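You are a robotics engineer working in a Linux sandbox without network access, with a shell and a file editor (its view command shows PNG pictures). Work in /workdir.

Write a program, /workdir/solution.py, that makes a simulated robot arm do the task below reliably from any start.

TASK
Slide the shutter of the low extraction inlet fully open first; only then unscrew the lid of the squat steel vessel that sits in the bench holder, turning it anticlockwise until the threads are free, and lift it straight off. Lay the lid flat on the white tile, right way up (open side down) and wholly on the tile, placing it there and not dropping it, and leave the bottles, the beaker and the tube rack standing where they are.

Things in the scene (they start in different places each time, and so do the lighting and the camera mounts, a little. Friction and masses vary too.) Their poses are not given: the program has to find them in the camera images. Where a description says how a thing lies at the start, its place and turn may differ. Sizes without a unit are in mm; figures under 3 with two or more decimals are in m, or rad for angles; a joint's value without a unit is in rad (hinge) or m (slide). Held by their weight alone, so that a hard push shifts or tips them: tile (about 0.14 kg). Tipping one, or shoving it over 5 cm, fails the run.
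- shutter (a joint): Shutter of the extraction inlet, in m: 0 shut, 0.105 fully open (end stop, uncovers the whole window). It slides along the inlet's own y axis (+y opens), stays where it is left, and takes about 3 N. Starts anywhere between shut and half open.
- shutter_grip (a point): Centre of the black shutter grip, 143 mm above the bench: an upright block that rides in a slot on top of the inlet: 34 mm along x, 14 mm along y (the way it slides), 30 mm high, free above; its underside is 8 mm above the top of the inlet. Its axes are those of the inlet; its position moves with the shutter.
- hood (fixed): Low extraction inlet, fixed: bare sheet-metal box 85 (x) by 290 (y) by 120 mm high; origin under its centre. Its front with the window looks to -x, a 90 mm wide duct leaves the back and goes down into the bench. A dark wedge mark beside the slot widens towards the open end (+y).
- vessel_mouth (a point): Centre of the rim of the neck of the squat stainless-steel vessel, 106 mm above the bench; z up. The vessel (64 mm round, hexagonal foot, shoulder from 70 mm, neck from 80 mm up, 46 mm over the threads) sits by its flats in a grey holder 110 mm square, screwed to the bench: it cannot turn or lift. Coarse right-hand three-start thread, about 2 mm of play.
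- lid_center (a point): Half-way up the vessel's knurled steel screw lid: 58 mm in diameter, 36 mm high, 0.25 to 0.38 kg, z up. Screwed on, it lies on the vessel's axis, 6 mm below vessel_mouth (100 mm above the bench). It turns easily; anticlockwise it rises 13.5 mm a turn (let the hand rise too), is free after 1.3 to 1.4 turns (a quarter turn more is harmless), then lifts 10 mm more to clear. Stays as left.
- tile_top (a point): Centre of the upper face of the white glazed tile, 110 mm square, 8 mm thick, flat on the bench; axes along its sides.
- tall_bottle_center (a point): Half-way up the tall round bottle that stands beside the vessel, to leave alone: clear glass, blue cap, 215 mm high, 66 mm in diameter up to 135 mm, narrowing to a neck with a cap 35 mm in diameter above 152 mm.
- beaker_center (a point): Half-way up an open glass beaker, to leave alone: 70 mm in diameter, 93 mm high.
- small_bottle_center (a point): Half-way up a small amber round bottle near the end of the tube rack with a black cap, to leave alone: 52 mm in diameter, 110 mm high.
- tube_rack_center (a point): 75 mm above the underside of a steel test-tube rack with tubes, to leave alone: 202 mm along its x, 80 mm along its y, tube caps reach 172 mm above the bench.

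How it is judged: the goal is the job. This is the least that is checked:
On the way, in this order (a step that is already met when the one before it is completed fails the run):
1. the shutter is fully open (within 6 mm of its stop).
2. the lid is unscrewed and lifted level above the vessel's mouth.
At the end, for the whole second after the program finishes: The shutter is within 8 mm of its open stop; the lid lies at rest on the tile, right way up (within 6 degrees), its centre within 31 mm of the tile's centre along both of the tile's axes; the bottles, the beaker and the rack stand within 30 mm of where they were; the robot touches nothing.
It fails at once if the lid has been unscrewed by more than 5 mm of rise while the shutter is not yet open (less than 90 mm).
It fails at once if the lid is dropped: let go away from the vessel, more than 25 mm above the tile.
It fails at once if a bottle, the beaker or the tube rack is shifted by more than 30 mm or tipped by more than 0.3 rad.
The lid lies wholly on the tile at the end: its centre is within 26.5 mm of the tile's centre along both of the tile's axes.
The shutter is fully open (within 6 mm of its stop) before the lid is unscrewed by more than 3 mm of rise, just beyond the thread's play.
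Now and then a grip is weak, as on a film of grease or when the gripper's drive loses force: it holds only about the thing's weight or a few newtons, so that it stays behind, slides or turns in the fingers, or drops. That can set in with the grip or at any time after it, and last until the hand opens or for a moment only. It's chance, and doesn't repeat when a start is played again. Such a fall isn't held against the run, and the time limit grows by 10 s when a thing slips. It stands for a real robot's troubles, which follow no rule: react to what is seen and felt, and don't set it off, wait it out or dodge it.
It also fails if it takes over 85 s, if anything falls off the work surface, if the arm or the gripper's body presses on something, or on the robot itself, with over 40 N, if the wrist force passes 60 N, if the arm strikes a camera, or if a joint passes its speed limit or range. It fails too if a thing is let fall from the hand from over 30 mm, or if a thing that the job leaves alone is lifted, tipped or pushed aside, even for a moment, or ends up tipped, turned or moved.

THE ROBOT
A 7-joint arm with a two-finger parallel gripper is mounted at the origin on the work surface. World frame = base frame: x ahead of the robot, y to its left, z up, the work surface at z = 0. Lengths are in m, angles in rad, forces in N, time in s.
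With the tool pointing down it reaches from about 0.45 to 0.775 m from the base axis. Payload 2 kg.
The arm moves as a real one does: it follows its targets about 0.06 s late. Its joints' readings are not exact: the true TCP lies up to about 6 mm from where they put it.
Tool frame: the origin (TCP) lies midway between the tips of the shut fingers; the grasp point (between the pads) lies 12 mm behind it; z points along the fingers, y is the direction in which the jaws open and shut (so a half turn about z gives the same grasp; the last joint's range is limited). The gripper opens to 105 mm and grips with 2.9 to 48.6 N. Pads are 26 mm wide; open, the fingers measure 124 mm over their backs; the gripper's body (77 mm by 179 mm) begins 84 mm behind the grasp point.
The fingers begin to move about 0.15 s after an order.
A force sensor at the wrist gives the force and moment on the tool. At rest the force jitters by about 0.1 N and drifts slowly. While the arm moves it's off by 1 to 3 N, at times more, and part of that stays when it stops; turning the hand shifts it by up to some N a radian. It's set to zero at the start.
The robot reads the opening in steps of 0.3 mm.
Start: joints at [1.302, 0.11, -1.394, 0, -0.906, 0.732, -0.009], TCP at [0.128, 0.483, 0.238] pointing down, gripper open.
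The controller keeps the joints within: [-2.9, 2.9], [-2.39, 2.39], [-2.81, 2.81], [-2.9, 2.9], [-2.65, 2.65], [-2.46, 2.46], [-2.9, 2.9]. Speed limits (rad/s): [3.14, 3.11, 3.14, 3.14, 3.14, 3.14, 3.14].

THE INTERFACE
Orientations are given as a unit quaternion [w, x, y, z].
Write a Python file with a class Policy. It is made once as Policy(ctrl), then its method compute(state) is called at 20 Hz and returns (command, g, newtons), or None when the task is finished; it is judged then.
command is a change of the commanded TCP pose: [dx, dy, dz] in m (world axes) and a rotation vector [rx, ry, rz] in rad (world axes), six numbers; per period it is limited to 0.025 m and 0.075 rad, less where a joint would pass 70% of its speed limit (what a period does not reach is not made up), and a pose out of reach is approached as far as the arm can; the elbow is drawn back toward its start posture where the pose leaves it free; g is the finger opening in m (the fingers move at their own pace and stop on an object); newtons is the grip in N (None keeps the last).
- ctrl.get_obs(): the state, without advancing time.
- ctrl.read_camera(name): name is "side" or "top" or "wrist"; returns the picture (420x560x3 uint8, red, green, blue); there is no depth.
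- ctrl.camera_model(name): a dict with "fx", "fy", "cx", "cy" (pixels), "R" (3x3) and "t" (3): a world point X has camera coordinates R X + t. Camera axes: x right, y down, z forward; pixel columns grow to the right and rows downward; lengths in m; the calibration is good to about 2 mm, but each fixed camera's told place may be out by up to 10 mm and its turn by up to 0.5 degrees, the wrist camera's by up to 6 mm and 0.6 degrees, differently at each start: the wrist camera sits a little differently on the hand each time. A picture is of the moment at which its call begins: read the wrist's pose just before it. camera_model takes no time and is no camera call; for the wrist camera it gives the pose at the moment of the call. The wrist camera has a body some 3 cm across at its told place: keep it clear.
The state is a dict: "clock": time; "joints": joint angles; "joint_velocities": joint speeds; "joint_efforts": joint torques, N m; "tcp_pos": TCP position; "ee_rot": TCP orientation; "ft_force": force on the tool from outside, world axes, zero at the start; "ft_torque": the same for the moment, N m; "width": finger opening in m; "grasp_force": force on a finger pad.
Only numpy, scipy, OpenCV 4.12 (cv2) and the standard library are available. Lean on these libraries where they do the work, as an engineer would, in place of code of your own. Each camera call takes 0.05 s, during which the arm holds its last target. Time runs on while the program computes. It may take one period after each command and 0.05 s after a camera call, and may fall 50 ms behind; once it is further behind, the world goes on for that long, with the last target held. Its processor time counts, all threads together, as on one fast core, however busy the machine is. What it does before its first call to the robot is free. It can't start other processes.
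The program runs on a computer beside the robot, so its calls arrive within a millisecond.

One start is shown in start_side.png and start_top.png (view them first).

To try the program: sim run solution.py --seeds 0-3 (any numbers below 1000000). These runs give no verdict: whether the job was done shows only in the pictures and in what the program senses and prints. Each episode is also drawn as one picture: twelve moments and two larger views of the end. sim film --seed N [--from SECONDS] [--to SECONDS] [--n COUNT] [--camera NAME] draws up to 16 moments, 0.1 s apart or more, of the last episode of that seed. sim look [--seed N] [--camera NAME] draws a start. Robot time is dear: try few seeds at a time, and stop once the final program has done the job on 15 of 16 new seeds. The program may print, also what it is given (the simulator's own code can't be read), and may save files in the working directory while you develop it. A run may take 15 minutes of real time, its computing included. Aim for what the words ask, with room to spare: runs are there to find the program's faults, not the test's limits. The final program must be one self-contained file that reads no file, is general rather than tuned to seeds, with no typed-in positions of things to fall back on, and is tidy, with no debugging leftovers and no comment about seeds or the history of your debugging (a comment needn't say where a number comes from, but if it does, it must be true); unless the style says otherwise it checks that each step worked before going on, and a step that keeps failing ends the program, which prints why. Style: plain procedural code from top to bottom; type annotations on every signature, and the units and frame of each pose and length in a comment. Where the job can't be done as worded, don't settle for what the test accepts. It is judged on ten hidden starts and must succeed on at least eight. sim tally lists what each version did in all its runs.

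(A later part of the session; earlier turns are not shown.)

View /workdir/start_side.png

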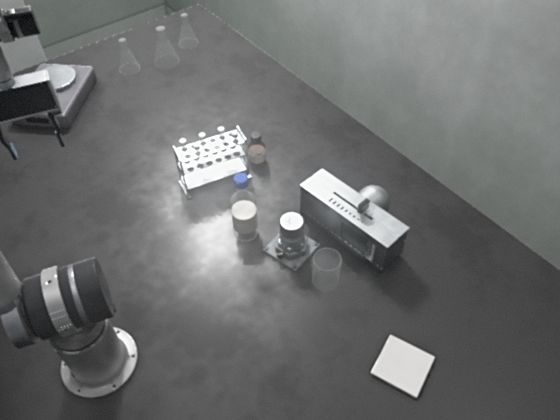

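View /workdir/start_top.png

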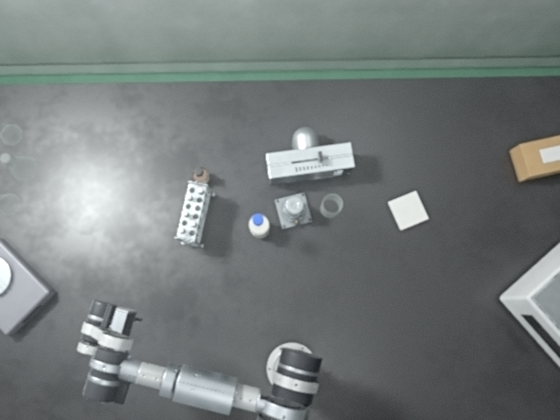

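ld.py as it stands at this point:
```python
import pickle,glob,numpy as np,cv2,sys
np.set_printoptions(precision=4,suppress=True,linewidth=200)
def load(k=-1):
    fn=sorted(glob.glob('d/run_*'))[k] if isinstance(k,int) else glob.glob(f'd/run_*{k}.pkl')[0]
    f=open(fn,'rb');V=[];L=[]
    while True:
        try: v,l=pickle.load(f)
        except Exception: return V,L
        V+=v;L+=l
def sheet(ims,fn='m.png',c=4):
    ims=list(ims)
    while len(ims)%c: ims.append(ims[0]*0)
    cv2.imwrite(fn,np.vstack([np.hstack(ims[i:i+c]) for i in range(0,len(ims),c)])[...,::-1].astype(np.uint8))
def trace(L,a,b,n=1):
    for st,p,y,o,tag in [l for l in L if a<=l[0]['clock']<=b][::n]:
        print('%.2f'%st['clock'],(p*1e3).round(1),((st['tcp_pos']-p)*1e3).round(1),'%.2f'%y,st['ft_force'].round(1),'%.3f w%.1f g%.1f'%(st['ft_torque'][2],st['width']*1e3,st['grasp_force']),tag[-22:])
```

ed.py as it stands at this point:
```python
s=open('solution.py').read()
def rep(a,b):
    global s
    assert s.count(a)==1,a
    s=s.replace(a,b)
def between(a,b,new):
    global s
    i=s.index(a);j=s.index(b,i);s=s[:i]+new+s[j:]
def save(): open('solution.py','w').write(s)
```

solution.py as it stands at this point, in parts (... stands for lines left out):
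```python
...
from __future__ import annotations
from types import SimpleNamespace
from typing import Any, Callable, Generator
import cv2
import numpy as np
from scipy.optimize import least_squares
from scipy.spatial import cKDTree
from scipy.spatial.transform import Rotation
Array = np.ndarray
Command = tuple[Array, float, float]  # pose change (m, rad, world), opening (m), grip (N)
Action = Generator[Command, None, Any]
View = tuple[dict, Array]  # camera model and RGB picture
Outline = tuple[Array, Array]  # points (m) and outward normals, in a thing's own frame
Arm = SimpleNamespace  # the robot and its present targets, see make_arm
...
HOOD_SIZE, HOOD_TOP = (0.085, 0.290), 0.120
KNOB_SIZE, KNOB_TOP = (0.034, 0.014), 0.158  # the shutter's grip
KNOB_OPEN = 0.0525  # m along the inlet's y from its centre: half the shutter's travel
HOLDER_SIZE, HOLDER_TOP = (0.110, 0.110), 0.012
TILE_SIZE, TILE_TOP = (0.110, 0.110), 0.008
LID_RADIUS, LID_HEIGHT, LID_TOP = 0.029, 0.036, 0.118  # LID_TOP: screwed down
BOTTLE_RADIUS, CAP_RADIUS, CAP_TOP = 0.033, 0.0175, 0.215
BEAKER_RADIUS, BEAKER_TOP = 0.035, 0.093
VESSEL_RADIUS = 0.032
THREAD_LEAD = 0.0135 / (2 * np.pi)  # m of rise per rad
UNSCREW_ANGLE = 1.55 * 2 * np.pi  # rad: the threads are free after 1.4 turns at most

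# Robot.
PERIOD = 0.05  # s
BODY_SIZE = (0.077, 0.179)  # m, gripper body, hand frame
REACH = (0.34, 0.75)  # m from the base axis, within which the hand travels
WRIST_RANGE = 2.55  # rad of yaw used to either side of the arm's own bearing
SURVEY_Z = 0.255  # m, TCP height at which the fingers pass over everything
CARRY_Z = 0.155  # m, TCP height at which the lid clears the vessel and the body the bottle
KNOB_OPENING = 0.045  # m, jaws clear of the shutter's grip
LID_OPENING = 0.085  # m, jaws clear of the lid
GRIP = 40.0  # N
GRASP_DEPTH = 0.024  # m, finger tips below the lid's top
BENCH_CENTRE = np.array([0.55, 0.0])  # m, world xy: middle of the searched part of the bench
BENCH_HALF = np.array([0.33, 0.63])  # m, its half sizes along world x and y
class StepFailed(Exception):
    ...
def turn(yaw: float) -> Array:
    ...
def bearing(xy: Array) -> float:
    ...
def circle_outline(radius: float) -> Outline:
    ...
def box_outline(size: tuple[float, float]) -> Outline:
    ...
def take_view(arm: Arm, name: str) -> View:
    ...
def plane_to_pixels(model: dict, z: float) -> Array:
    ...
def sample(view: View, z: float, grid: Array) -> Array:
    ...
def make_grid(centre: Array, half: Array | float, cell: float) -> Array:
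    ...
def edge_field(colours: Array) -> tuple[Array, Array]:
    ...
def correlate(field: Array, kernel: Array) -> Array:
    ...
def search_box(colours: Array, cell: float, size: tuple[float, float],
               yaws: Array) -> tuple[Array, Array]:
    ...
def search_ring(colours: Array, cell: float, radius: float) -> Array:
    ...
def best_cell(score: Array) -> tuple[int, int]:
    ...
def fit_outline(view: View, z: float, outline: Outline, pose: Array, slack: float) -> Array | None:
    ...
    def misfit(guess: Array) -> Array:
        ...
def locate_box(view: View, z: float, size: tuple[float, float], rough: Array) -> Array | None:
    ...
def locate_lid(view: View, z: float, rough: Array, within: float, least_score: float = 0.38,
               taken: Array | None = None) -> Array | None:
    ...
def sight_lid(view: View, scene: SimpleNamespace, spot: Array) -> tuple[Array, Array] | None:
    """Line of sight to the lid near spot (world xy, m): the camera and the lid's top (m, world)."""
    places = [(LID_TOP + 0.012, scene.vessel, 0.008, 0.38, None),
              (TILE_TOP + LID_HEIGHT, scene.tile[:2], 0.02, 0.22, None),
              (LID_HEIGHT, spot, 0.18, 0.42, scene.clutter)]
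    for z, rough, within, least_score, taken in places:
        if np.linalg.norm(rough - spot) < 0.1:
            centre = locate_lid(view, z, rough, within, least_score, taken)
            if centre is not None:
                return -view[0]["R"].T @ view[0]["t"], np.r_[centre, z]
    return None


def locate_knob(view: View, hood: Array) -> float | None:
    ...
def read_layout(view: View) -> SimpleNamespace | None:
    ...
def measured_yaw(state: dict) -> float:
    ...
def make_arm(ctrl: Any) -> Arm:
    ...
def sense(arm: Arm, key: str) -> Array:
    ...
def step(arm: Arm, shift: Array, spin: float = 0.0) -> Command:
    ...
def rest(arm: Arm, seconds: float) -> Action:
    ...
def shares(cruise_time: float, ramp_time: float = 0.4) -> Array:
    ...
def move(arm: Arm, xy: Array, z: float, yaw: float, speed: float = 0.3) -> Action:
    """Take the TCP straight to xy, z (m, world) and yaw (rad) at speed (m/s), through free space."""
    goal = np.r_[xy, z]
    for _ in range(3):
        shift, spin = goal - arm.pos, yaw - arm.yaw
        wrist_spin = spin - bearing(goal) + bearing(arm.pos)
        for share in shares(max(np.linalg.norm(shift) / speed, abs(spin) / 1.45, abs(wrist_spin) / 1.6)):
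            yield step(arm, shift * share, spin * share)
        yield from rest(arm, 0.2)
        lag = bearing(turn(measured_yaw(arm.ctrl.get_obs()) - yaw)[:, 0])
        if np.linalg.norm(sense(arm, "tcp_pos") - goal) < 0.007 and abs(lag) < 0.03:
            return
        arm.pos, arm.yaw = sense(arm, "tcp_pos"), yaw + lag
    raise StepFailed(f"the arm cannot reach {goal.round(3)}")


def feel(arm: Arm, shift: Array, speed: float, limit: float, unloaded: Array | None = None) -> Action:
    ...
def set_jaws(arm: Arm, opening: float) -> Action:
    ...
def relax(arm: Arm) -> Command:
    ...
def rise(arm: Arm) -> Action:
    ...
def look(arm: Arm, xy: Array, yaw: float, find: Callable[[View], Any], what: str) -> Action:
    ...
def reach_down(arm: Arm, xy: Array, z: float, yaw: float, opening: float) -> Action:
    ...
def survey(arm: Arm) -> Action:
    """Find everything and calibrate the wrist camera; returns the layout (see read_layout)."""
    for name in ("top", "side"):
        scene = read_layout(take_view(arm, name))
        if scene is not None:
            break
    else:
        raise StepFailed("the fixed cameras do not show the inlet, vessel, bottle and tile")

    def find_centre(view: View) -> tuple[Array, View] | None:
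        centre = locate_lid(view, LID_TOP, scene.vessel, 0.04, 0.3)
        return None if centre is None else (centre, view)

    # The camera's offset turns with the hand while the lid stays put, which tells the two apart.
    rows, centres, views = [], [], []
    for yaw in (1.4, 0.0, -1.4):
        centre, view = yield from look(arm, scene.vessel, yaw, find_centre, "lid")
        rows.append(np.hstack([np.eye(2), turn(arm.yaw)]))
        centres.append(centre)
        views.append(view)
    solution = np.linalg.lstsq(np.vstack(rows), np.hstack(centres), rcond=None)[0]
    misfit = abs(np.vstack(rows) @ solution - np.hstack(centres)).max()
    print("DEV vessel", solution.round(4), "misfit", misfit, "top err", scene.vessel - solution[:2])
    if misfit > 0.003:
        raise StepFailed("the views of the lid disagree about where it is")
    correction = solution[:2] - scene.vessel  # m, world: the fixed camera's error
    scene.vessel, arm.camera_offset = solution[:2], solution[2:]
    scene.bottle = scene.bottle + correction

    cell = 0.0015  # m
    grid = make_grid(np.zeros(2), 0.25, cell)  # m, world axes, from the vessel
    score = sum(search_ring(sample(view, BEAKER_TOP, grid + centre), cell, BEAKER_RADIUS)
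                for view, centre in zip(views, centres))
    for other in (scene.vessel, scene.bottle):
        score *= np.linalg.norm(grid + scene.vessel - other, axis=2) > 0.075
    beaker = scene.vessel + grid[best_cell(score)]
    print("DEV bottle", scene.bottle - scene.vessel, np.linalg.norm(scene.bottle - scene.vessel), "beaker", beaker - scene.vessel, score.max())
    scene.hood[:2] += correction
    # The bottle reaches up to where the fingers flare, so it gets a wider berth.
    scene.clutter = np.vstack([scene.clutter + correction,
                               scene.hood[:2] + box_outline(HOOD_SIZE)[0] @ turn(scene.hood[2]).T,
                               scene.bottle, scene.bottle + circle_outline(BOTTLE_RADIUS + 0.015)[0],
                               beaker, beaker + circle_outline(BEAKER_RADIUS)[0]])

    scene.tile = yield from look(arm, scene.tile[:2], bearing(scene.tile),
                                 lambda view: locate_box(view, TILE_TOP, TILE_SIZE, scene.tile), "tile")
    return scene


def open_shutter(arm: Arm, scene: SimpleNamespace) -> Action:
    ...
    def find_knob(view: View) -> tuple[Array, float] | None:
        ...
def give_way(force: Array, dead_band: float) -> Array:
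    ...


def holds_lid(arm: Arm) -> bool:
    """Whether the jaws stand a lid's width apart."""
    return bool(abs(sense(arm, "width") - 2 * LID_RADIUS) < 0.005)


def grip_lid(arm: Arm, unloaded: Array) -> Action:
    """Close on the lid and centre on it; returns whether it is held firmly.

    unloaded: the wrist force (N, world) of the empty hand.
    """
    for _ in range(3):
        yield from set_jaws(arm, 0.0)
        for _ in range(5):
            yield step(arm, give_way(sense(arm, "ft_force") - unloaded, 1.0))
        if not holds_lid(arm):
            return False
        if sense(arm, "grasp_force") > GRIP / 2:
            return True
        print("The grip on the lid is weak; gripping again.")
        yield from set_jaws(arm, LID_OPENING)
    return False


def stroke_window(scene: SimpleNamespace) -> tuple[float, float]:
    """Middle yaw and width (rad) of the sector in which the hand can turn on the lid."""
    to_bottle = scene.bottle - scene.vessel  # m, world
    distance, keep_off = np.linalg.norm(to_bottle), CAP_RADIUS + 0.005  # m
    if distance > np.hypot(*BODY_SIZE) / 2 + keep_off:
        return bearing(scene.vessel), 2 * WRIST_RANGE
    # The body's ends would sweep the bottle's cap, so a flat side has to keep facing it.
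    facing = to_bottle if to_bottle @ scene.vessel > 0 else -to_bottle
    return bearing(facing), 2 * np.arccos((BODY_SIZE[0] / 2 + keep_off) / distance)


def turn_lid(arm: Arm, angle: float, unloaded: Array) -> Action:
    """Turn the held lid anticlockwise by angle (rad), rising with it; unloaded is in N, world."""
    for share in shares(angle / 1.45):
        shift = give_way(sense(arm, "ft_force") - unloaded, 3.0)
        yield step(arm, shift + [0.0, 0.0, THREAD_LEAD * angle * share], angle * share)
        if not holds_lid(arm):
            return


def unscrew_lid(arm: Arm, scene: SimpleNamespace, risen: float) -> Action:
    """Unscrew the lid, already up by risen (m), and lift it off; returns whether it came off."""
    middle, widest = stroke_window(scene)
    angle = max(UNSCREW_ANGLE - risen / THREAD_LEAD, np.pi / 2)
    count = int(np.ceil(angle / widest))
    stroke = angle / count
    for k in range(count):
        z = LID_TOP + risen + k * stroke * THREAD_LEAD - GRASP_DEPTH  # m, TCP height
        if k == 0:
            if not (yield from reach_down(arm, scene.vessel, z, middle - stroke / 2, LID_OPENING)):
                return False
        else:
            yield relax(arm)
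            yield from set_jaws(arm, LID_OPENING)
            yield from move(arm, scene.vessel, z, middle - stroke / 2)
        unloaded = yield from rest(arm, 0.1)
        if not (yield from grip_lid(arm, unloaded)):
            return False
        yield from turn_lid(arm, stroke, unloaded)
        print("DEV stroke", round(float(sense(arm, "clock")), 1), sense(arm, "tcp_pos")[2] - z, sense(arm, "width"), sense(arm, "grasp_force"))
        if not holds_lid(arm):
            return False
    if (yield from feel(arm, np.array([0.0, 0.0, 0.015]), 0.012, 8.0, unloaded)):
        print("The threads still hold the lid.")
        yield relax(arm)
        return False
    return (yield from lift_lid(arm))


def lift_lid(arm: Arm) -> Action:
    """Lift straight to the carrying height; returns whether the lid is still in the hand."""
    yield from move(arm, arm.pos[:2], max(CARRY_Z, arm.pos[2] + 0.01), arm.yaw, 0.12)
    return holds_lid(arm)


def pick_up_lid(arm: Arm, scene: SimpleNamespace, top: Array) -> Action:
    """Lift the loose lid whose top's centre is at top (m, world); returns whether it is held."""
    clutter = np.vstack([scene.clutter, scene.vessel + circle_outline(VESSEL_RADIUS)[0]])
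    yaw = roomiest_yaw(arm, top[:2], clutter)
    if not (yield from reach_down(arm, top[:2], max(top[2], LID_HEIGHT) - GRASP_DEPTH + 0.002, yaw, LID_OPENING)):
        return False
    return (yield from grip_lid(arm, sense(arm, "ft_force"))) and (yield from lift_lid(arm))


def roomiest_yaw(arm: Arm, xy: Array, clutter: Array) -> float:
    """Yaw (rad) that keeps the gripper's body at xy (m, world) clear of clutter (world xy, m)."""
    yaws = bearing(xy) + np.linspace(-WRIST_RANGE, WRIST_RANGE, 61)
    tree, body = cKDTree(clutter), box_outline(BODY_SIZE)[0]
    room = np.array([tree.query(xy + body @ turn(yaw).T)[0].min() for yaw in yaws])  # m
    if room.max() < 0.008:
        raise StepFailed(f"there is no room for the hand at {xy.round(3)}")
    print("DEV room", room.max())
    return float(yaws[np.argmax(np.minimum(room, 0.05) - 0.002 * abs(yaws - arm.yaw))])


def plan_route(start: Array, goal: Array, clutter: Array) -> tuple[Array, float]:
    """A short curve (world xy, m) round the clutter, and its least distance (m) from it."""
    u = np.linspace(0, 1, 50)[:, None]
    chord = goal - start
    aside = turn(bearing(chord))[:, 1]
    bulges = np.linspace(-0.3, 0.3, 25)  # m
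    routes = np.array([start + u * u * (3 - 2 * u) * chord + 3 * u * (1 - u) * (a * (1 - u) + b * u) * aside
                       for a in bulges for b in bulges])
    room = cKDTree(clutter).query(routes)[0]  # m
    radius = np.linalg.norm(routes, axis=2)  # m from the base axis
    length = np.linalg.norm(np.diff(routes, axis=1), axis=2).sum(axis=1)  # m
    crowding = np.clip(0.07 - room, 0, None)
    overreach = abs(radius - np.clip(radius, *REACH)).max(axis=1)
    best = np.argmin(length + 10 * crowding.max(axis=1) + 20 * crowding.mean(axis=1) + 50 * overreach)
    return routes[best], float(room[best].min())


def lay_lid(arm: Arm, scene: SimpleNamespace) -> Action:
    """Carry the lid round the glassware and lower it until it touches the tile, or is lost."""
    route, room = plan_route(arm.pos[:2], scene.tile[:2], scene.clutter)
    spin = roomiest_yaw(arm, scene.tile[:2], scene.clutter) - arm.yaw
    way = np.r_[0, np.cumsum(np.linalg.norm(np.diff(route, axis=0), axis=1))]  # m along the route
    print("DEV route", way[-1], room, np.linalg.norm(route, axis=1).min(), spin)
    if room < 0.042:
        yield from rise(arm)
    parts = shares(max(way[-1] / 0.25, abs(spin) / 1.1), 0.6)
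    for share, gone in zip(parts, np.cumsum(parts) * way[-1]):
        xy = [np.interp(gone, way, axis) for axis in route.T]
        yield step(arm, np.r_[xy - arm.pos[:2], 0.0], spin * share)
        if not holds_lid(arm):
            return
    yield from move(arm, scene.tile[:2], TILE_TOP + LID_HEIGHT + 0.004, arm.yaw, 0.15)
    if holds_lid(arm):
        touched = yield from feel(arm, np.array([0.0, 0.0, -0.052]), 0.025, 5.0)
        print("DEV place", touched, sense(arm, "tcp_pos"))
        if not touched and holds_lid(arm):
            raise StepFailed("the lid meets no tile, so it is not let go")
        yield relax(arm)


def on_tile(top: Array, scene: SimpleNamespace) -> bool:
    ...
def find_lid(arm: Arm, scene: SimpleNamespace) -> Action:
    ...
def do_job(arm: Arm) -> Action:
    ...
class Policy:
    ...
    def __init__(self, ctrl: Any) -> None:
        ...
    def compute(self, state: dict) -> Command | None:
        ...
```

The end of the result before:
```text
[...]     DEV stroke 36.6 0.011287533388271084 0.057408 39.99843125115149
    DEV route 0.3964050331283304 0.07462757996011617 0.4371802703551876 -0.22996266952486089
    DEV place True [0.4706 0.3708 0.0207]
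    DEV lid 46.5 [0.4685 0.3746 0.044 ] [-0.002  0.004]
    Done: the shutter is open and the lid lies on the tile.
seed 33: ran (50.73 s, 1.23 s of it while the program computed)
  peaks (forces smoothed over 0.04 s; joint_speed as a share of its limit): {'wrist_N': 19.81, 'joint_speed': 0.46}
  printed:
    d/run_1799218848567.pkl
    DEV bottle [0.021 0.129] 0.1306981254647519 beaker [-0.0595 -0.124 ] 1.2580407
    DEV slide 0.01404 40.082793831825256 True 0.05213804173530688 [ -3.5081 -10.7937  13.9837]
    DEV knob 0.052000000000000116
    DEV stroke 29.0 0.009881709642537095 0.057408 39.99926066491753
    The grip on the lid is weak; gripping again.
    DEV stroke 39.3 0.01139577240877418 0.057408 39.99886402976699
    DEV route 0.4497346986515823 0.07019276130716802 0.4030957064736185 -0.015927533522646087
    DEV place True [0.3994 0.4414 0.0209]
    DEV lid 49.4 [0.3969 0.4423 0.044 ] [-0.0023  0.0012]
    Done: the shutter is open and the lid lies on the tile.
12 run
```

```bash
cd /workdir; python3 -c "
from ld import *
V,L=load('797553');trace(L,24.4,30.2,4);print()
V,L=load('848567');trace(L,33.5,35.6,3)
ims=[]
for k in range(-12,0):
    V,L=load(k);ims.append(np.hstack([V[6][2][1][90:260,100:440],V[-1][2][1][90:260,180:350]]))
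    print(k,len(V),'min grasp',min(l[0]['grasp_force'] for l in L if any(t in l[-1] for t in('turn_lid','lay_lid','lift_lid'))),'maxF turn',max(np.linalg.norm(l[0]['ft_force']) for l in L if 'turn_lid' in l[-1]).round(1),'lift',min(l[0]['ft_force'][2] for l in L if 'unscrew_lid/feel' in l[-1]).round(1),'q7',max(abs(l[0]['joints'][6]) for l in L).round(2))
sheet(ims,c=3)
"
```

View /workdir/m.png

```text
24.40 [519.2 -80.6  95.8] [0.1 0.9 3.6] -2.59 [-0.9 -1.9  0.5] 0.000 w84.9 g0.0 ew_lid/reach_down/feel
24.60 [519.2 -80.7  94. ] [-0.1  0.9  0.6] -2.59 [-1.3 -0.4  0.1] 0.002 w84.9 g0.0 ew_lid/reach_down/feel
24.80 [519.2 -80.7  94. ] [0.  0.4 0.4] -2.59 [-1.1 -0.5  0. ] 0.032 w84.9 g0.0 unscrew_lid/rest
25.00 [519.2 -80.7  94. ] [0.1 0.4 0.4] -2.59 [-1.1 -0.3  0.2] 0.004 w84.9 g0.0 grip_lid/set_jaws/rest
25.20 [519.2 -80.7  94. ] [0.1 0.4 0.4] -2.59 [-1.  -0.4  0.2] 0.012 w66.1 g0.0 grip_lid/set_jaws/rest
25.40 [519.2 -80.7  94. ] [0.1 0.1 0.4] -2.59 [-1.1  0.1  0.1] -0.005 w57.7 g40.0 unscrew_lid/grip_lid
25.60 [519.2 -80.7  94. ] [0.2 0.1 0.4] -2.59 [-0.8 -0.3 -0.1] -0.002 w57.7 g25.0 unscrew_lid/turn_lid
25.80 [519.2 -80.7  94.3] [0.1 0.1 0.2] -2.47 [-1.4 -0.3  1.6] -0.035 w57.7 g25.0 unscrew_lid/turn_lid
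26.00 [519.2 -80.7  94.8] [ 0.1 -0.2 -0.4] -2.19 [-1.4 -1.5  1.8] -0.030 w57.7 g25.0 unscrew_lid/turn_lid
26.20 [519.2 -80.7  95.5] [ 0.1 -0.2 -1. ] -1.91 [-1.  -1.7  3.3] -0.028 w57.7 g25.0 unscrew_lid/turn_lid
26.40 [519.2 -80.7  96.1] [ 0.1 -0.2 -1.7] -1.62 [-0.7  0.7  2.9] -0.006 w57.7 g25.0 unscrew_lid/turn_lid
26.60 [519.2 -80.7  96.7] [ 0.1 -0.2 -2.3] -1.33 [-1.5 -0.5  2. ] -0.017 w57.7 g25.0 unscrew_lid/turn_lid
26.80 [519.2 -80.7  97.3] [ 0.1 -0.2 -2.9] -1.05 [-1.8 -0.9  1. ] -0.018 w57.7 g25.0 unscrew_lid/turn_lid
27.00 [519.2 -80.7  97.9] [ 0.1 -0.2 -3.5] -0.76 [-2.2 -0.8  1.6] -0.012 w57.7 g25.0 unscrew_lid/turn_lid
27.20 [519.2 -80.7  98.5] [ 0.1 -0.2 -4.1] -0.47 [ 0.6 -1.1  2.8] -0.017 w57.7 g25.0 unscrew_lid/turn_lid
27.40 [519.2 -80.7  99.2] [-0.  -0.2 -4.7] -0.19 [ 1.5 -0.9  1.1] -0.023 w57.7 g25.0 unscrew_lid/turn_lid
27.60 [519.2 -80.7  99.8] [-0.4 -0.1 -5.1] 0.10 [ 1.  -1.   1.6] -0.001 w57.7 g25.0 unscrew_lid/turn_lid
27.80 [519.2 -80.7 100.4] [-0.5 -0.1 -5.3] 0.38 [-0.4 -1.7  3.5] -0.027 w57.4 g40.0 unscrew_lid/turn_lid
28.00 [519.2 -80.7 101.2] [-0.6 -0.1 -5.5] 0.67 [-1.7 -1.7  3.8] -0.042 w57.4 g40.0 unscrew_lid/turn_lid
28.20 [519.2 -80.7 101.9] [-0.8 -0.1 -5.5] 0.96 [-1.  -1.3  3.7] -0.028 w57.4 g40.0 unscrew_lid/turn_lid
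28.40 [519.2 -80.7 102.5] [-0.9 -0.3 -5.5] 1.24 [-1.3 -1.2  2.8] -0.041 w57.4 g40.0 unscrew_lid/turn_lid
28.60 [519.2 -80.7 103.2] [-0.8 -0.3 -5.6] 1.53 [-1.6 -0.6  3.6] -0.048 w57.4 g40.0 unscrew_lid/turn_lid
28.80 [519.2 -80.7 103.8] [-1.  -0.3 -5.6] 1.82 [ 0.3 -0.6  2.4] -0.049 w57.4 g40.0 unscrew_lid/turn_lid
29.00 [519.2 -80.7 104.4] [-1.  -0.3 -5.6] 2.10 [-2.8 -0.4  3.7] -0.045 w57.4 g40.0 unscrew_lid/turn_lid
29.20 [519.2 -80.7 104.8] [-0.9 -0.3 -5.4] 2.27 [-3.1 -0.9  2.6] -0.039 w57.4 g40.0 unscrew_lid/turn_lid
29.40 [518.5 -81.   99.6] [-0.1  0.   0.1] 2.28 [-0.6 -0.1 -1.8] -0.006 w57.4 g40.0 crew_lid/set_jaws/rest
29.60 [518.5 -81.   99.6] [ 0.5 -0.1  0.2] 2.28 [-0.3 -0.2 -0.4] -0.012 w61.2 g0.0 crew_lid/set_jaws/rest
29.80 [518.5 -81.   99.6] [ 1.  -0.1  1.2] 2.28 [-0.8  0.  -0. ] -0.019 w83.9 g0.0 crew_lid/set_jaws/rest
30.00 [518.5 -81.   99.6] [ 0.3 -0.   0.7] 2.27 [-0.7  0.5 -0.1] 0.003 w84.9 g0.0 unscrew_lid/move
30.20 [518.5 -80.9  99.8] [ 0.2 -0.1  0.6] 2.10 [-1.5  0.2  0.4] -0.010 w84.9 g0.0 unscrew_lid/move

33.52 [476.2  55.7 104.5] [ 1.4 -1.2  1.3] -2.32 [ 0.2 -0.4 -0.5] 0.012 w84.9 g0.0 unscrew_lid/rest
33.67 [476.2  55.7 104.5] [ 1.5 -1.   1.3] -2.32 [-0.1 -0.7 -0.4] -0.012 w84.9 g0.0 grip_lid/set_jaws/rest
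33.83 [476.2  55.7 104.5] [ 1.6 -1.   1.3] -2.32 [ 0.  -0.3 -0.3] -0.018 w81.1 g0.0 grip_lid/set_jaws/rest
33.98 [476.2  55.7 104.5] [ 0.8 -0.4  0.8] -2.32 [-0.6 -0.2 -0.1] 0.001 w57.7 g15.7 grip_lid/set_jaws/rest
34.12 [476.2  55.7 104.5] [ 0.7 -0.   0.7] -2.32 [ 0.6 -1.4  0.9] -0.013 w57.4 g40.0 unscrew_lid/grip_lid
34.27 [476.2  55.7 104.5] [0.6 0.2 0.7] -2.32 [ 0.5 -0.9 -0. ] -0.017 w58.0 g9.1 unscrew_lid/grip_lid
34.42 [476.2  55.7 104.5] [0.5 0.2 0.7] -2.32 [ 0.5 -0.9  0.1] 0.002 w58.0 g9.1 grip_lid/set_jaws/rest
34.58 [476.2  55.7 104.5] [0.2 0.3 0.7] -2.32 [-0.1 -0.4 -0.2] 0.004 w68.6 g0.0 grip_lid/set_jaws/rest
34.73 [476.2  55.7 104.5] [0.2 0.3 0.7] -2.32 [-0.1 -0.4 -0.1] -0.004 w83.9 g0.0 grip_lid/set_jaws/rest
34.88 [476.2  55.7 104.5] [0.2 0.3 0.7] -2.32 [-0.1 -0.4 -0.2] -0.005 w84.9 g0.0 grip_lid/set_jaws/rest
35.02 [476.2  55.7 104.5] [0.2 0.3 0.7] -2.32 [-0.1 -0.5 -0.1] 0.002 w84.9 g0.0 grip_lid/set_jaws/rest
35.17 [476.2  55.7 104.5] [0.2 0.3 0.7] -2.32 [-0.  -0.4 -0.2] -0.006 w66.1 g0.0 grip_lid/set_jaws/rest
35.33 [476.2  55.6 104.6] [0.2 0.4 0.5] -2.32 [ 0.7 -1.4  2.3] -0.010 w57.4 g40.0 unscrew_lid/grip_lid
35.48 [476.2  55.6 104.8] [0.2 0.4 0.3] -2.32 [ 0.7 -1.4  2.2] -0.014 w57.4 g40.0 unscrew_lid/grip_lid
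-12 8 min grasp 39.97593339518289 maxF turn 20.4 lift -3.3 q7 2.6
-11 8 min grasp 39.982612129045194 maxF turn 22.3 lift -3.8 q7 2.45
-10 8 min grasp 39.98489124001935 maxF turn 5.9 lift -3.7 q7 2.58
-9 8 min grasp 17.69345202133991 maxF turn 8.7 lift -3.1 q7 2.46
-8 8 min grasp 39.98471045622864 maxF turn 23.8 lift -4.2 q7 2.66
-7 8 min grasp 39.982977889104475 maxF turn 21.8 lift -3.8 q7 2.56
-6 8 min grasp 22.25934620888438 maxF turn 14.8 lift -3.0 q7 2.56
-5 8 min grasp 24.98839505835349 maxF turn 5.2 lift -3.5 q7 2.45
-4 8 min grasp 39.9819073069375 maxF turn 22.5 lift -3.6 q7 2.45
-3 8 min grasp 39.98957308474928 maxF turn 10.8 lift -3.8 q7 2.47
-2 8 min grasp 39.9835038499441 maxF turn 20.3 lift -3.7 q7 2.45
-1 8 min grasp 39.98999836156145 maxF turn 10.3 lift -4.1 q7 2.45
```

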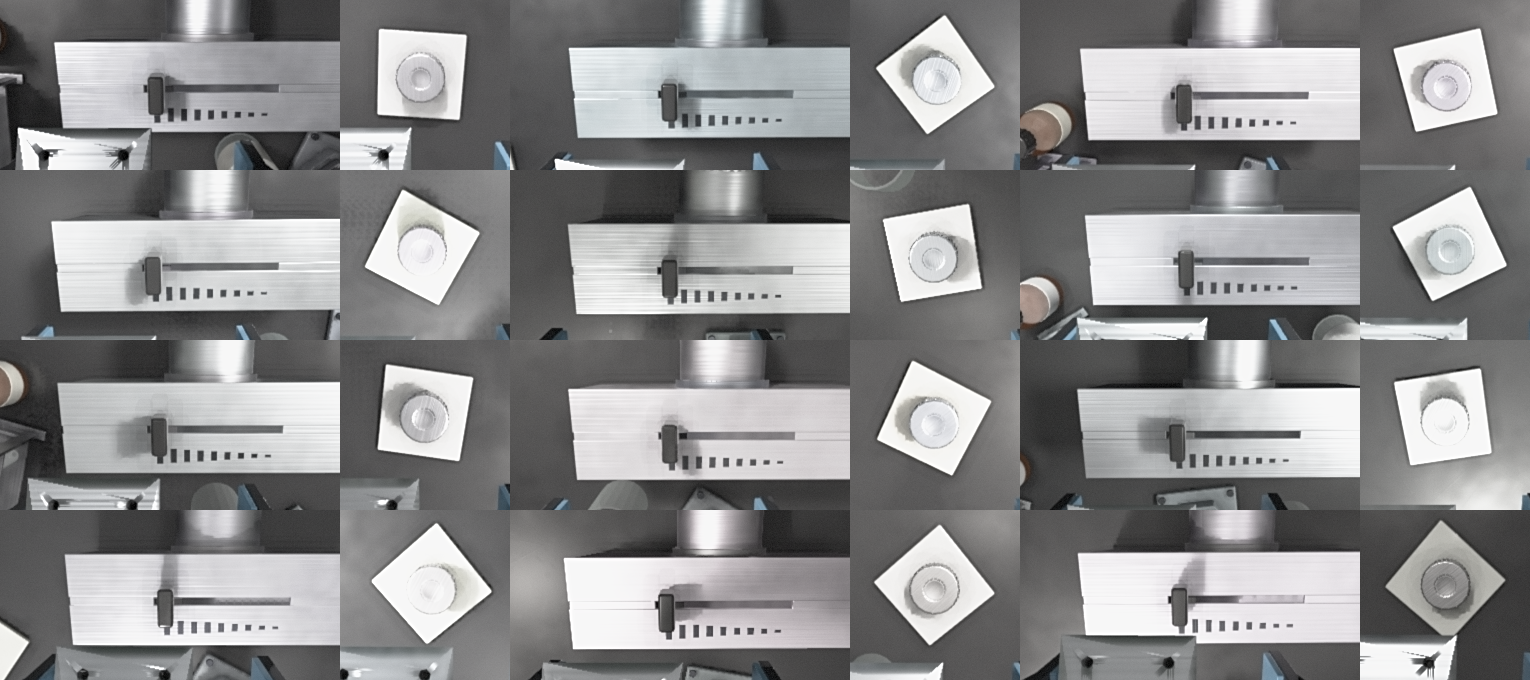

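```bash
cd /workdir; python3 -c "
from ld import *
import itertools
for k in range(len(glob.glob('d/run_*'))):
    V,L=load(k)
    for w,g in itertools.groupby(L,lambda l:l[3]==0 and 0.5<l[0]['grasp_force']<38):
        g=list(g)
        if w and len(g)>2: print(k,round(g[0][0]['clock'],1),round(g[-1][0]['clock'],1),round(g[1][0]['grasp_force'],1),g[0][-1],g[-1][-1])
"
cat > e4.py <<'E'
from ed import *
import re, ed
rep('''def grip_lid''','''def grip_is_firm(arm: Arm) -> bool:
    """Whether the pads press with about the force ordered."""
    return bool(sense(arm, "grasp_force") > 0.88 * GRIP)


def grip_lid''')
rep('if sense(arm, "grasp_force") > GRIP / 2:','if grip_is_firm(arm):')
between("    if (yield from feel(arm, np.array([0.0, 0.0, 0.015])","def pick_up_lid","    return (yield from lift_lid(arm, unloaded))\n\n\n")
rep("def stroke_window",'''def lift_lid(arm: Arm, unloaded: Array) -> Action:
    """Lift the held lid straight to the carrying height; returns whether it came, firmly held.

    unloaded: the wrist force (N, world) of the empty hand.
    """
    seat = sense(arm, "tcp_pos")[2]  # m, TCP height with the lid resting
    for _ in range(3):
        if grip_is_firm(arm) and (yield from feel(arm, UP * 0.015, 0.012, 8.0, unloaded)):
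            print("The lid is not free yet.")
            yield relax(arm)
            return False
        if grip_is_firm(arm):
            yield from move(arm, arm.pos[:2], max(CARRY_Z, seat + 0.03), arm.yaw, 0.12)
        if grip_is_firm(arm) or not holds_lid(arm):
            return holds_lid(arm)
        print("The grip has weakened; setting the lid down to grip it again.")
        yield from feel(arm, -UP * max(arm.pos[2] - seat + 0.004, 0.001), 0.03, 4.0)
        yield relax(arm)
        yield from set_jaws(arm, LID_OPENING)
        if not (yield from grip_lid(arm, unloaded)):
            break
    return False


def stroke_window''')
between("    yaw = roomiest_yaw(arm, top","def roomiest_yaw",'''    z = max(top[2], LID_HEIGHT) - GRASP_DEPTH + 0.002  # m, TCP height
    if not (yield from reach_down(arm, top[:2], z, roomiest_yaw(arm, top[:2], clutter), LID_OPENING)):
        return False
    unloaded = yield from rest(arm, 0.1)
    return (yield from grip_lid(arm, unloaded)) and (yield from lift_lid(arm, unloaded))


''')
rep("PERIOD = 0.05  # s\n","PERIOD = 0.05  # s\nUP = np.array([0.0, 0.0, 1.0])  # world\n")
rep("np.array([0.0, 0.0, -0.052])","-UP * 0.052")
rep("shift + [0.0, 0.0, THREAD_LEAD * angle * share]","shift + UP * THREAD_LEAD * angle * share")
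ed.s=re.sub(r' *print\("DEV.*\n','',ed.s)
rep('''    goal = np.r_[xy, z]
''','''    goal = np.r_[xy, z]  # m, world
''')
rep("np.hstack(centres)).max()\n","np.hstack(centres)).max()  # m\n")
rep("beaker = scene.vessel + grid[best_cell(score)]\n","beaker = scene.vessel + grid[best_cell(score)]  # m, world\n")
rep("    places = [(","    # Height of the top (m), world xy (m), search radius (m), least score, points to avoid.\n    places = [(")
rep("    chord = goal - start\n","    chord = goal - start  # m, world\n")
rep("    stroke = angle / count\n","    stroke = angle / count  # rad\n")
rep("np.clip(0.07 - room, 0, None)\n","np.clip(0.07 - room, 0, None)  # m\n")
rep("*REACH)).max(axis=1)\n","*REACH)).max(axis=1)  # m\n")
rep('''        if not holds_lid(arm):
            return
    yield from move(arm, scene.tile''','''        if not holds_lid(arm):
            print("The lid has slipped out of the hand.")
            return
    yield from move(arm, scene.tile''')
save()
E
python3 e4.py; . ./inj.sh
inj 40 "('lift_lid/move',5,18,'weak')"; inj 41 "('turn_lid',140,200,'weak')"; inj 42 "('lay_lid',20,22,'open')"; inj 43 "('open_shutter/feel',0,70,'weak')"
```

```text
7 35.2 35.7 19.5 unscrew_lid/turn_lid unscrew_lid/turn_lid
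11 33.4 33.5 18.9 unscrew_lid/grip_lid/step unscrew_lid/grip_lid/step
12 33.2 33.5 2.9 unscrew_lid/grip_lid/set_jaws/rest/step unscrew_lid/grip_lid/step
12 34.5 34.8 2.9 unscrew_lid/grip_lid/set_jaws/rest/step unscrew_lid/grip_lid/step
12 35.9 36.2 2.9 unscrew_lid/grip_lid/set_jaws/rest/step unscrew_lid/grip_lid/step
22 34.1 34.7 18.1 unscrew_lid/turn_lid unscrew_lid/turn_lid
25 24.8 25.3 23.4 unscrew_lid/turn_lid unscrew_lid/turn_lid
26 25.4 27.8 25.7 unscrew_lid/grip_lid unscrew_lid/turn_lid
30 34.2 34.3 9.4 unscrew_lid/grip_lid unscrew_lid/grip_lid
seed 40: ran (53.69 s, 0.99 s of it while the program computed)
  peaks (forces smoothed over 0.04 s; joint_speed as a share of its limit): {'wrist_N': 19.62, 'joint_speed': 0.46}
  printed:
    d/run_1799218932165.pkl
    The grip has weakened; setting the lid down to grip it again.
    Done: the shutter is open and the lid lies on the tile.
seed 40 drawn, picture: /workdir/pics/film_34_40.png
1 run
seed 41: ran (50.66 s, 1.11 s of it while the program computed)
  peaks (forces smoothed over 0.04 s; joint_speed as a share of its limit): {'wrist_N': 19.01, 'joint_speed': 0.45}
  printed:
    d/run_1799218988703.pkl
    The grip has weakened; setting the lid down to grip it again.
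    Done: the shutter is open and the lid lies on the tile.
seed 41 drawn, picture: /workdir/pics/film_35_41.png
1 run
seed 42: ran (62.33 s, 0.88 s of it while the program computed)
  peaks (forces smoothed over 0.04 s; joint_speed as a share of its limit): {'wrist_N': 14.7, 'joint_speed': 0.46}
  printed:
    d/run_1799219045366.pkl
    The lid has slipped out of the hand.
    The lid is not on the middle of the tile; taking it again.
    Done: the shutter is open and the lid lies on the tile.
seed 42 drawn, picture: /workdir/pics/film_36_42.png
1 run
seed 43: stopped at 17.31 s: the force at the wrist passed 60 N (17.31 s, 0.85 s of it while the program computed)
  peaks (forces smoothed over 0.04 s; joint_speed as a share of its limit): {'wrist_N': 62.37, 'joint_speed': 0.46}
  printed:
    d/run_1799219117570.pkl
seed 43 drawn, picture: /workdir/pics/film_37_43.png
1 run
```

```bash
cd /workdir; python3 -c "
from ld import *
V,L=load();trace(L,14.4,18,2);trace(L,17,18,1)"
```

```text
14.40 [ 693.8 -109.5  136. ] [  1.  -13.1  -1.8] 0.04 [-0.2 -3.6  5.7] 0.045 w14.4 g2.9 open_shutter/feel/step
14.50 [ 693.5 -102.5  136. ] [  1.  -13.1  -1.8] 0.04 [ 0.1 -3.4  5.1] 0.067 w14.4 g2.9 open_shutter/feel/step
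14.60 [693.2 -95.6 136. ] [  0.9 -13.1  -1.8] 0.04 [-0.5 -3.5  6.5] 0.072 w14.4 g2.9 open_shutter/feel/step
14.70 [692.9 -88.6 136. ] [  0.9 -13.1  -1.8] 0.04 [-0.7 -3.4  5.7] 0.069 w14.4 g2.9 open_shutter/feel/step
14.80 [692.7 -81.7 136. ] [  0.9 -13.   -1.8] 0.04 [-0.1 -2.9  4.7] 0.060 w14.4 g2.9 open_shutter/feel/step
14.90 [692.4 -74.7 136. ] [  0.8 -13.   -1.8] 0.04 [-1.2 -3.4  5.4] 0.040 w14.4 g2.9 open_shutter/feel/step
15.00 [692.1 -67.8 136. ] [  0.8 -12.9  -1.9] 0.04 [-0.8 -3.3  6.1] 0.067 w14.4 g2.9 open_shutter/feel/step
15.10 [691.9 -62.3 136. ] [  0.7 -11.6  -1.9] 0.04 [-1.4 -3.5  6. ] 0.061 w14.4 g2.9 open_shutter/feel/step
15.20 [691.8 -59.6 136. ] [ 0.6 -8.4 -1.9] 0.04 [-0.9 -3.   6.2] 0.052 w14.4 g2.9 open_shutter/feel/step
15.30 [691.8 -59.1 136. ] [ 0.4 -5.7 -1.9] 0.04 [-0.9 -2.4  5.6] 0.040 w14.4 g2.9 open_shutter/feel/step
15.40 [691.8 -58.9 136. ] [ 0.4 -5.3 -1.9] 0.04 [-1.1 -2.7  6. ] 0.051 w14.4 g2.9 open_shutter/feel/step
15.50 [691.8 -58.2 136. ] [ 0.4 -6.  -1.9] 0.04 [-1.  -2.7  5.4] 0.062 w14.4 g2.9 open_shutter/feel/step
15.60 [691.7 -56.6 136. ] [ 0.5 -7.3 -2. ] 0.04 [-0.8 -3.2  6.4] 0.049 w14.4 g2.9 open_shutter/feel/step
15.70 [691.6 -54.7 136. ] [ 0.5 -7.8 -2.1] 0.04 [-1.2 -3.   5.7] 0.062 w14.4 g2.9 open_shutter/feel/step
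15.80 [691.6 -52.8 136. ] [ 0.5 -7.7 -2. ] 0.04 [-0.8 -3.3  5. ] 0.036 w14.4 g2.9 open_shutter/feel/step
15.90 [691.5 -50.8 136. ] [ 0.5 -7.5 -2. ] 0.04 [-0.9 -3.2  4. ] 0.054 w14.4 g2.9 open_shutter/feel/step
16.00 [691.4 -48.9 136. ] [ 0.4 -5.9 -2. ] 0.04 [-0.  -3.6 -0.2] 0.035 w14.0 g2.9 open_shutter/feel/step
16.10 [691.3 -47.  136. ] [ 0.3 -4.9 -2. ] 0.04 [ 1.6 -5.7 -4.5] 0.061 w18.7 g2.9 open_shutter/feel/step
16.20 [691.2 -45.  136. ] [ 0.3 -4.4 -1.9] 0.04 [ 1.6 -6.2 -3.3] 0.077 w23.4 g2.9 open_shutter/feel/step
16.30 [691.2 -43.1 136. ] [ 0.3 -4.4 -1.9] 0.04 [ 2.2 -6.6 -3.4] 0.075 w27.5 g2.9 open_shutter/feel/step
16.40 [691.1 -41.2 136. ] [ 0.3 -4.4 -2. ] 0.04 [ 1.5 -6.  -3.8] 0.077 w31.2 g2.9 open_shutter/feel/step
16.50 [691.  -39.2 136. ] [ 0.3 -4.4 -2. ] 0.04 [ 1.5 -6.  -3.7] 0.085 w35.3 g2.9 open_shutter/feel/step
16.60 [690.9 -37.3 136. ] [ 0.3 -4.4 -2. ] 0.04 [ 2.3 -6.2 -4.2] 0.082 w39.0 g2.9 open_shutter/feel/step
16.70 [690.9 -35.4 136. ] [ 0.3 -4.4 -2. ] 0.04 [ 2.1 -6.5 -3.8] 0.089 w42.7 g2.9 open_shutter/feel/step
16.80 [690.8 -33.4 136. ] [ 0.3 -4.4 -2. ] 0.04 [ 2.2 -6.  -3.6] 0.099 w46.8 g2.9 open_shutter/feel/step
16.90 [690.7 -31.5 136. ] [ 0.3 -4.3 -2. ] 0.04 [ 2.1 -5.9 -4. ] 0.106 w50.5 g2.9 open_shutter/feel/step
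17.00 [690.7 -30.  136. ] [ 0.3 -4.  -2. ] 0.04 [ 1.3 -6.7 -4.3] 0.097 w54.3 g2.9 open_shutter/feel/step
17.10 [690.6 -29.2 136. ] [ 0.3 -3.1 -2. ] 0.04 [ 2.1 -6.2 -3.8] 0.106 w57.7 g2.9 open_shutter/feel/step
17.20 [690.6 -29.1 136. ] [ 0.2 -2.4 -2. ] 0.04 [ 2.  -6.3 -3.7] 0.103 w59.3 g2.9 open_shutter/feel/step
17.30 [691.6 -48.4 133.7] [0. 0. 0.] 0.04 [  8.  -72.1 -17.9] 0.518 w24.6 g35.2 pen_shutter/relax/step
17.00 [690.7 -30.  136. ] [ 0.3 -4.  -2. ] 0.04 [ 1.3 -6.7 -4.3] 0.097 w54.3 g2.9 open_shutter/feel/step
17.05 [690.6 -29.5 136. ] [ 0.3 -3.6 -2. ] 0.04 [ 1.7 -6.7 -3.8] 0.106 w56.2 g2.9 open_shutter/feel/step
17.10 [690.6 -29.2 136. ] [ 0.3 -3.1 -2. ] 0.04 [ 2.1 -6.2 -3.8] 0.106 w57.7 g2.9 open_shutter/feel/step
17.15 [690.6 -29.1 136. ] [ 0.3 -2.7 -2. ] 0.04 [ 2.2 -6.4 -3.6] 0.109 w58.7 g2.9 open_shutter/feel/step
17.20 [690.6 -29.1 136. ] [ 0.2 -2.4 -2. ] 0.04 [ 2.  -6.3 -3.7] 0.103 w59.3 g2.9 open_shutter/feel/step
17.25 [690.6 -29.1 136. ] [  0.6 -10.6  -2.3] 0.04 [  3.9 -51.4 -14.7] 0.415 w42.1 g25.8 shutter/feel/rest/step
17.30 [691.6 -48.4 133.7] [0. 0. 0.] 0.04 [  8.  -72.1 -17.9] 0.518 w24.6 g35.2 pen_shutter/relax/step
```

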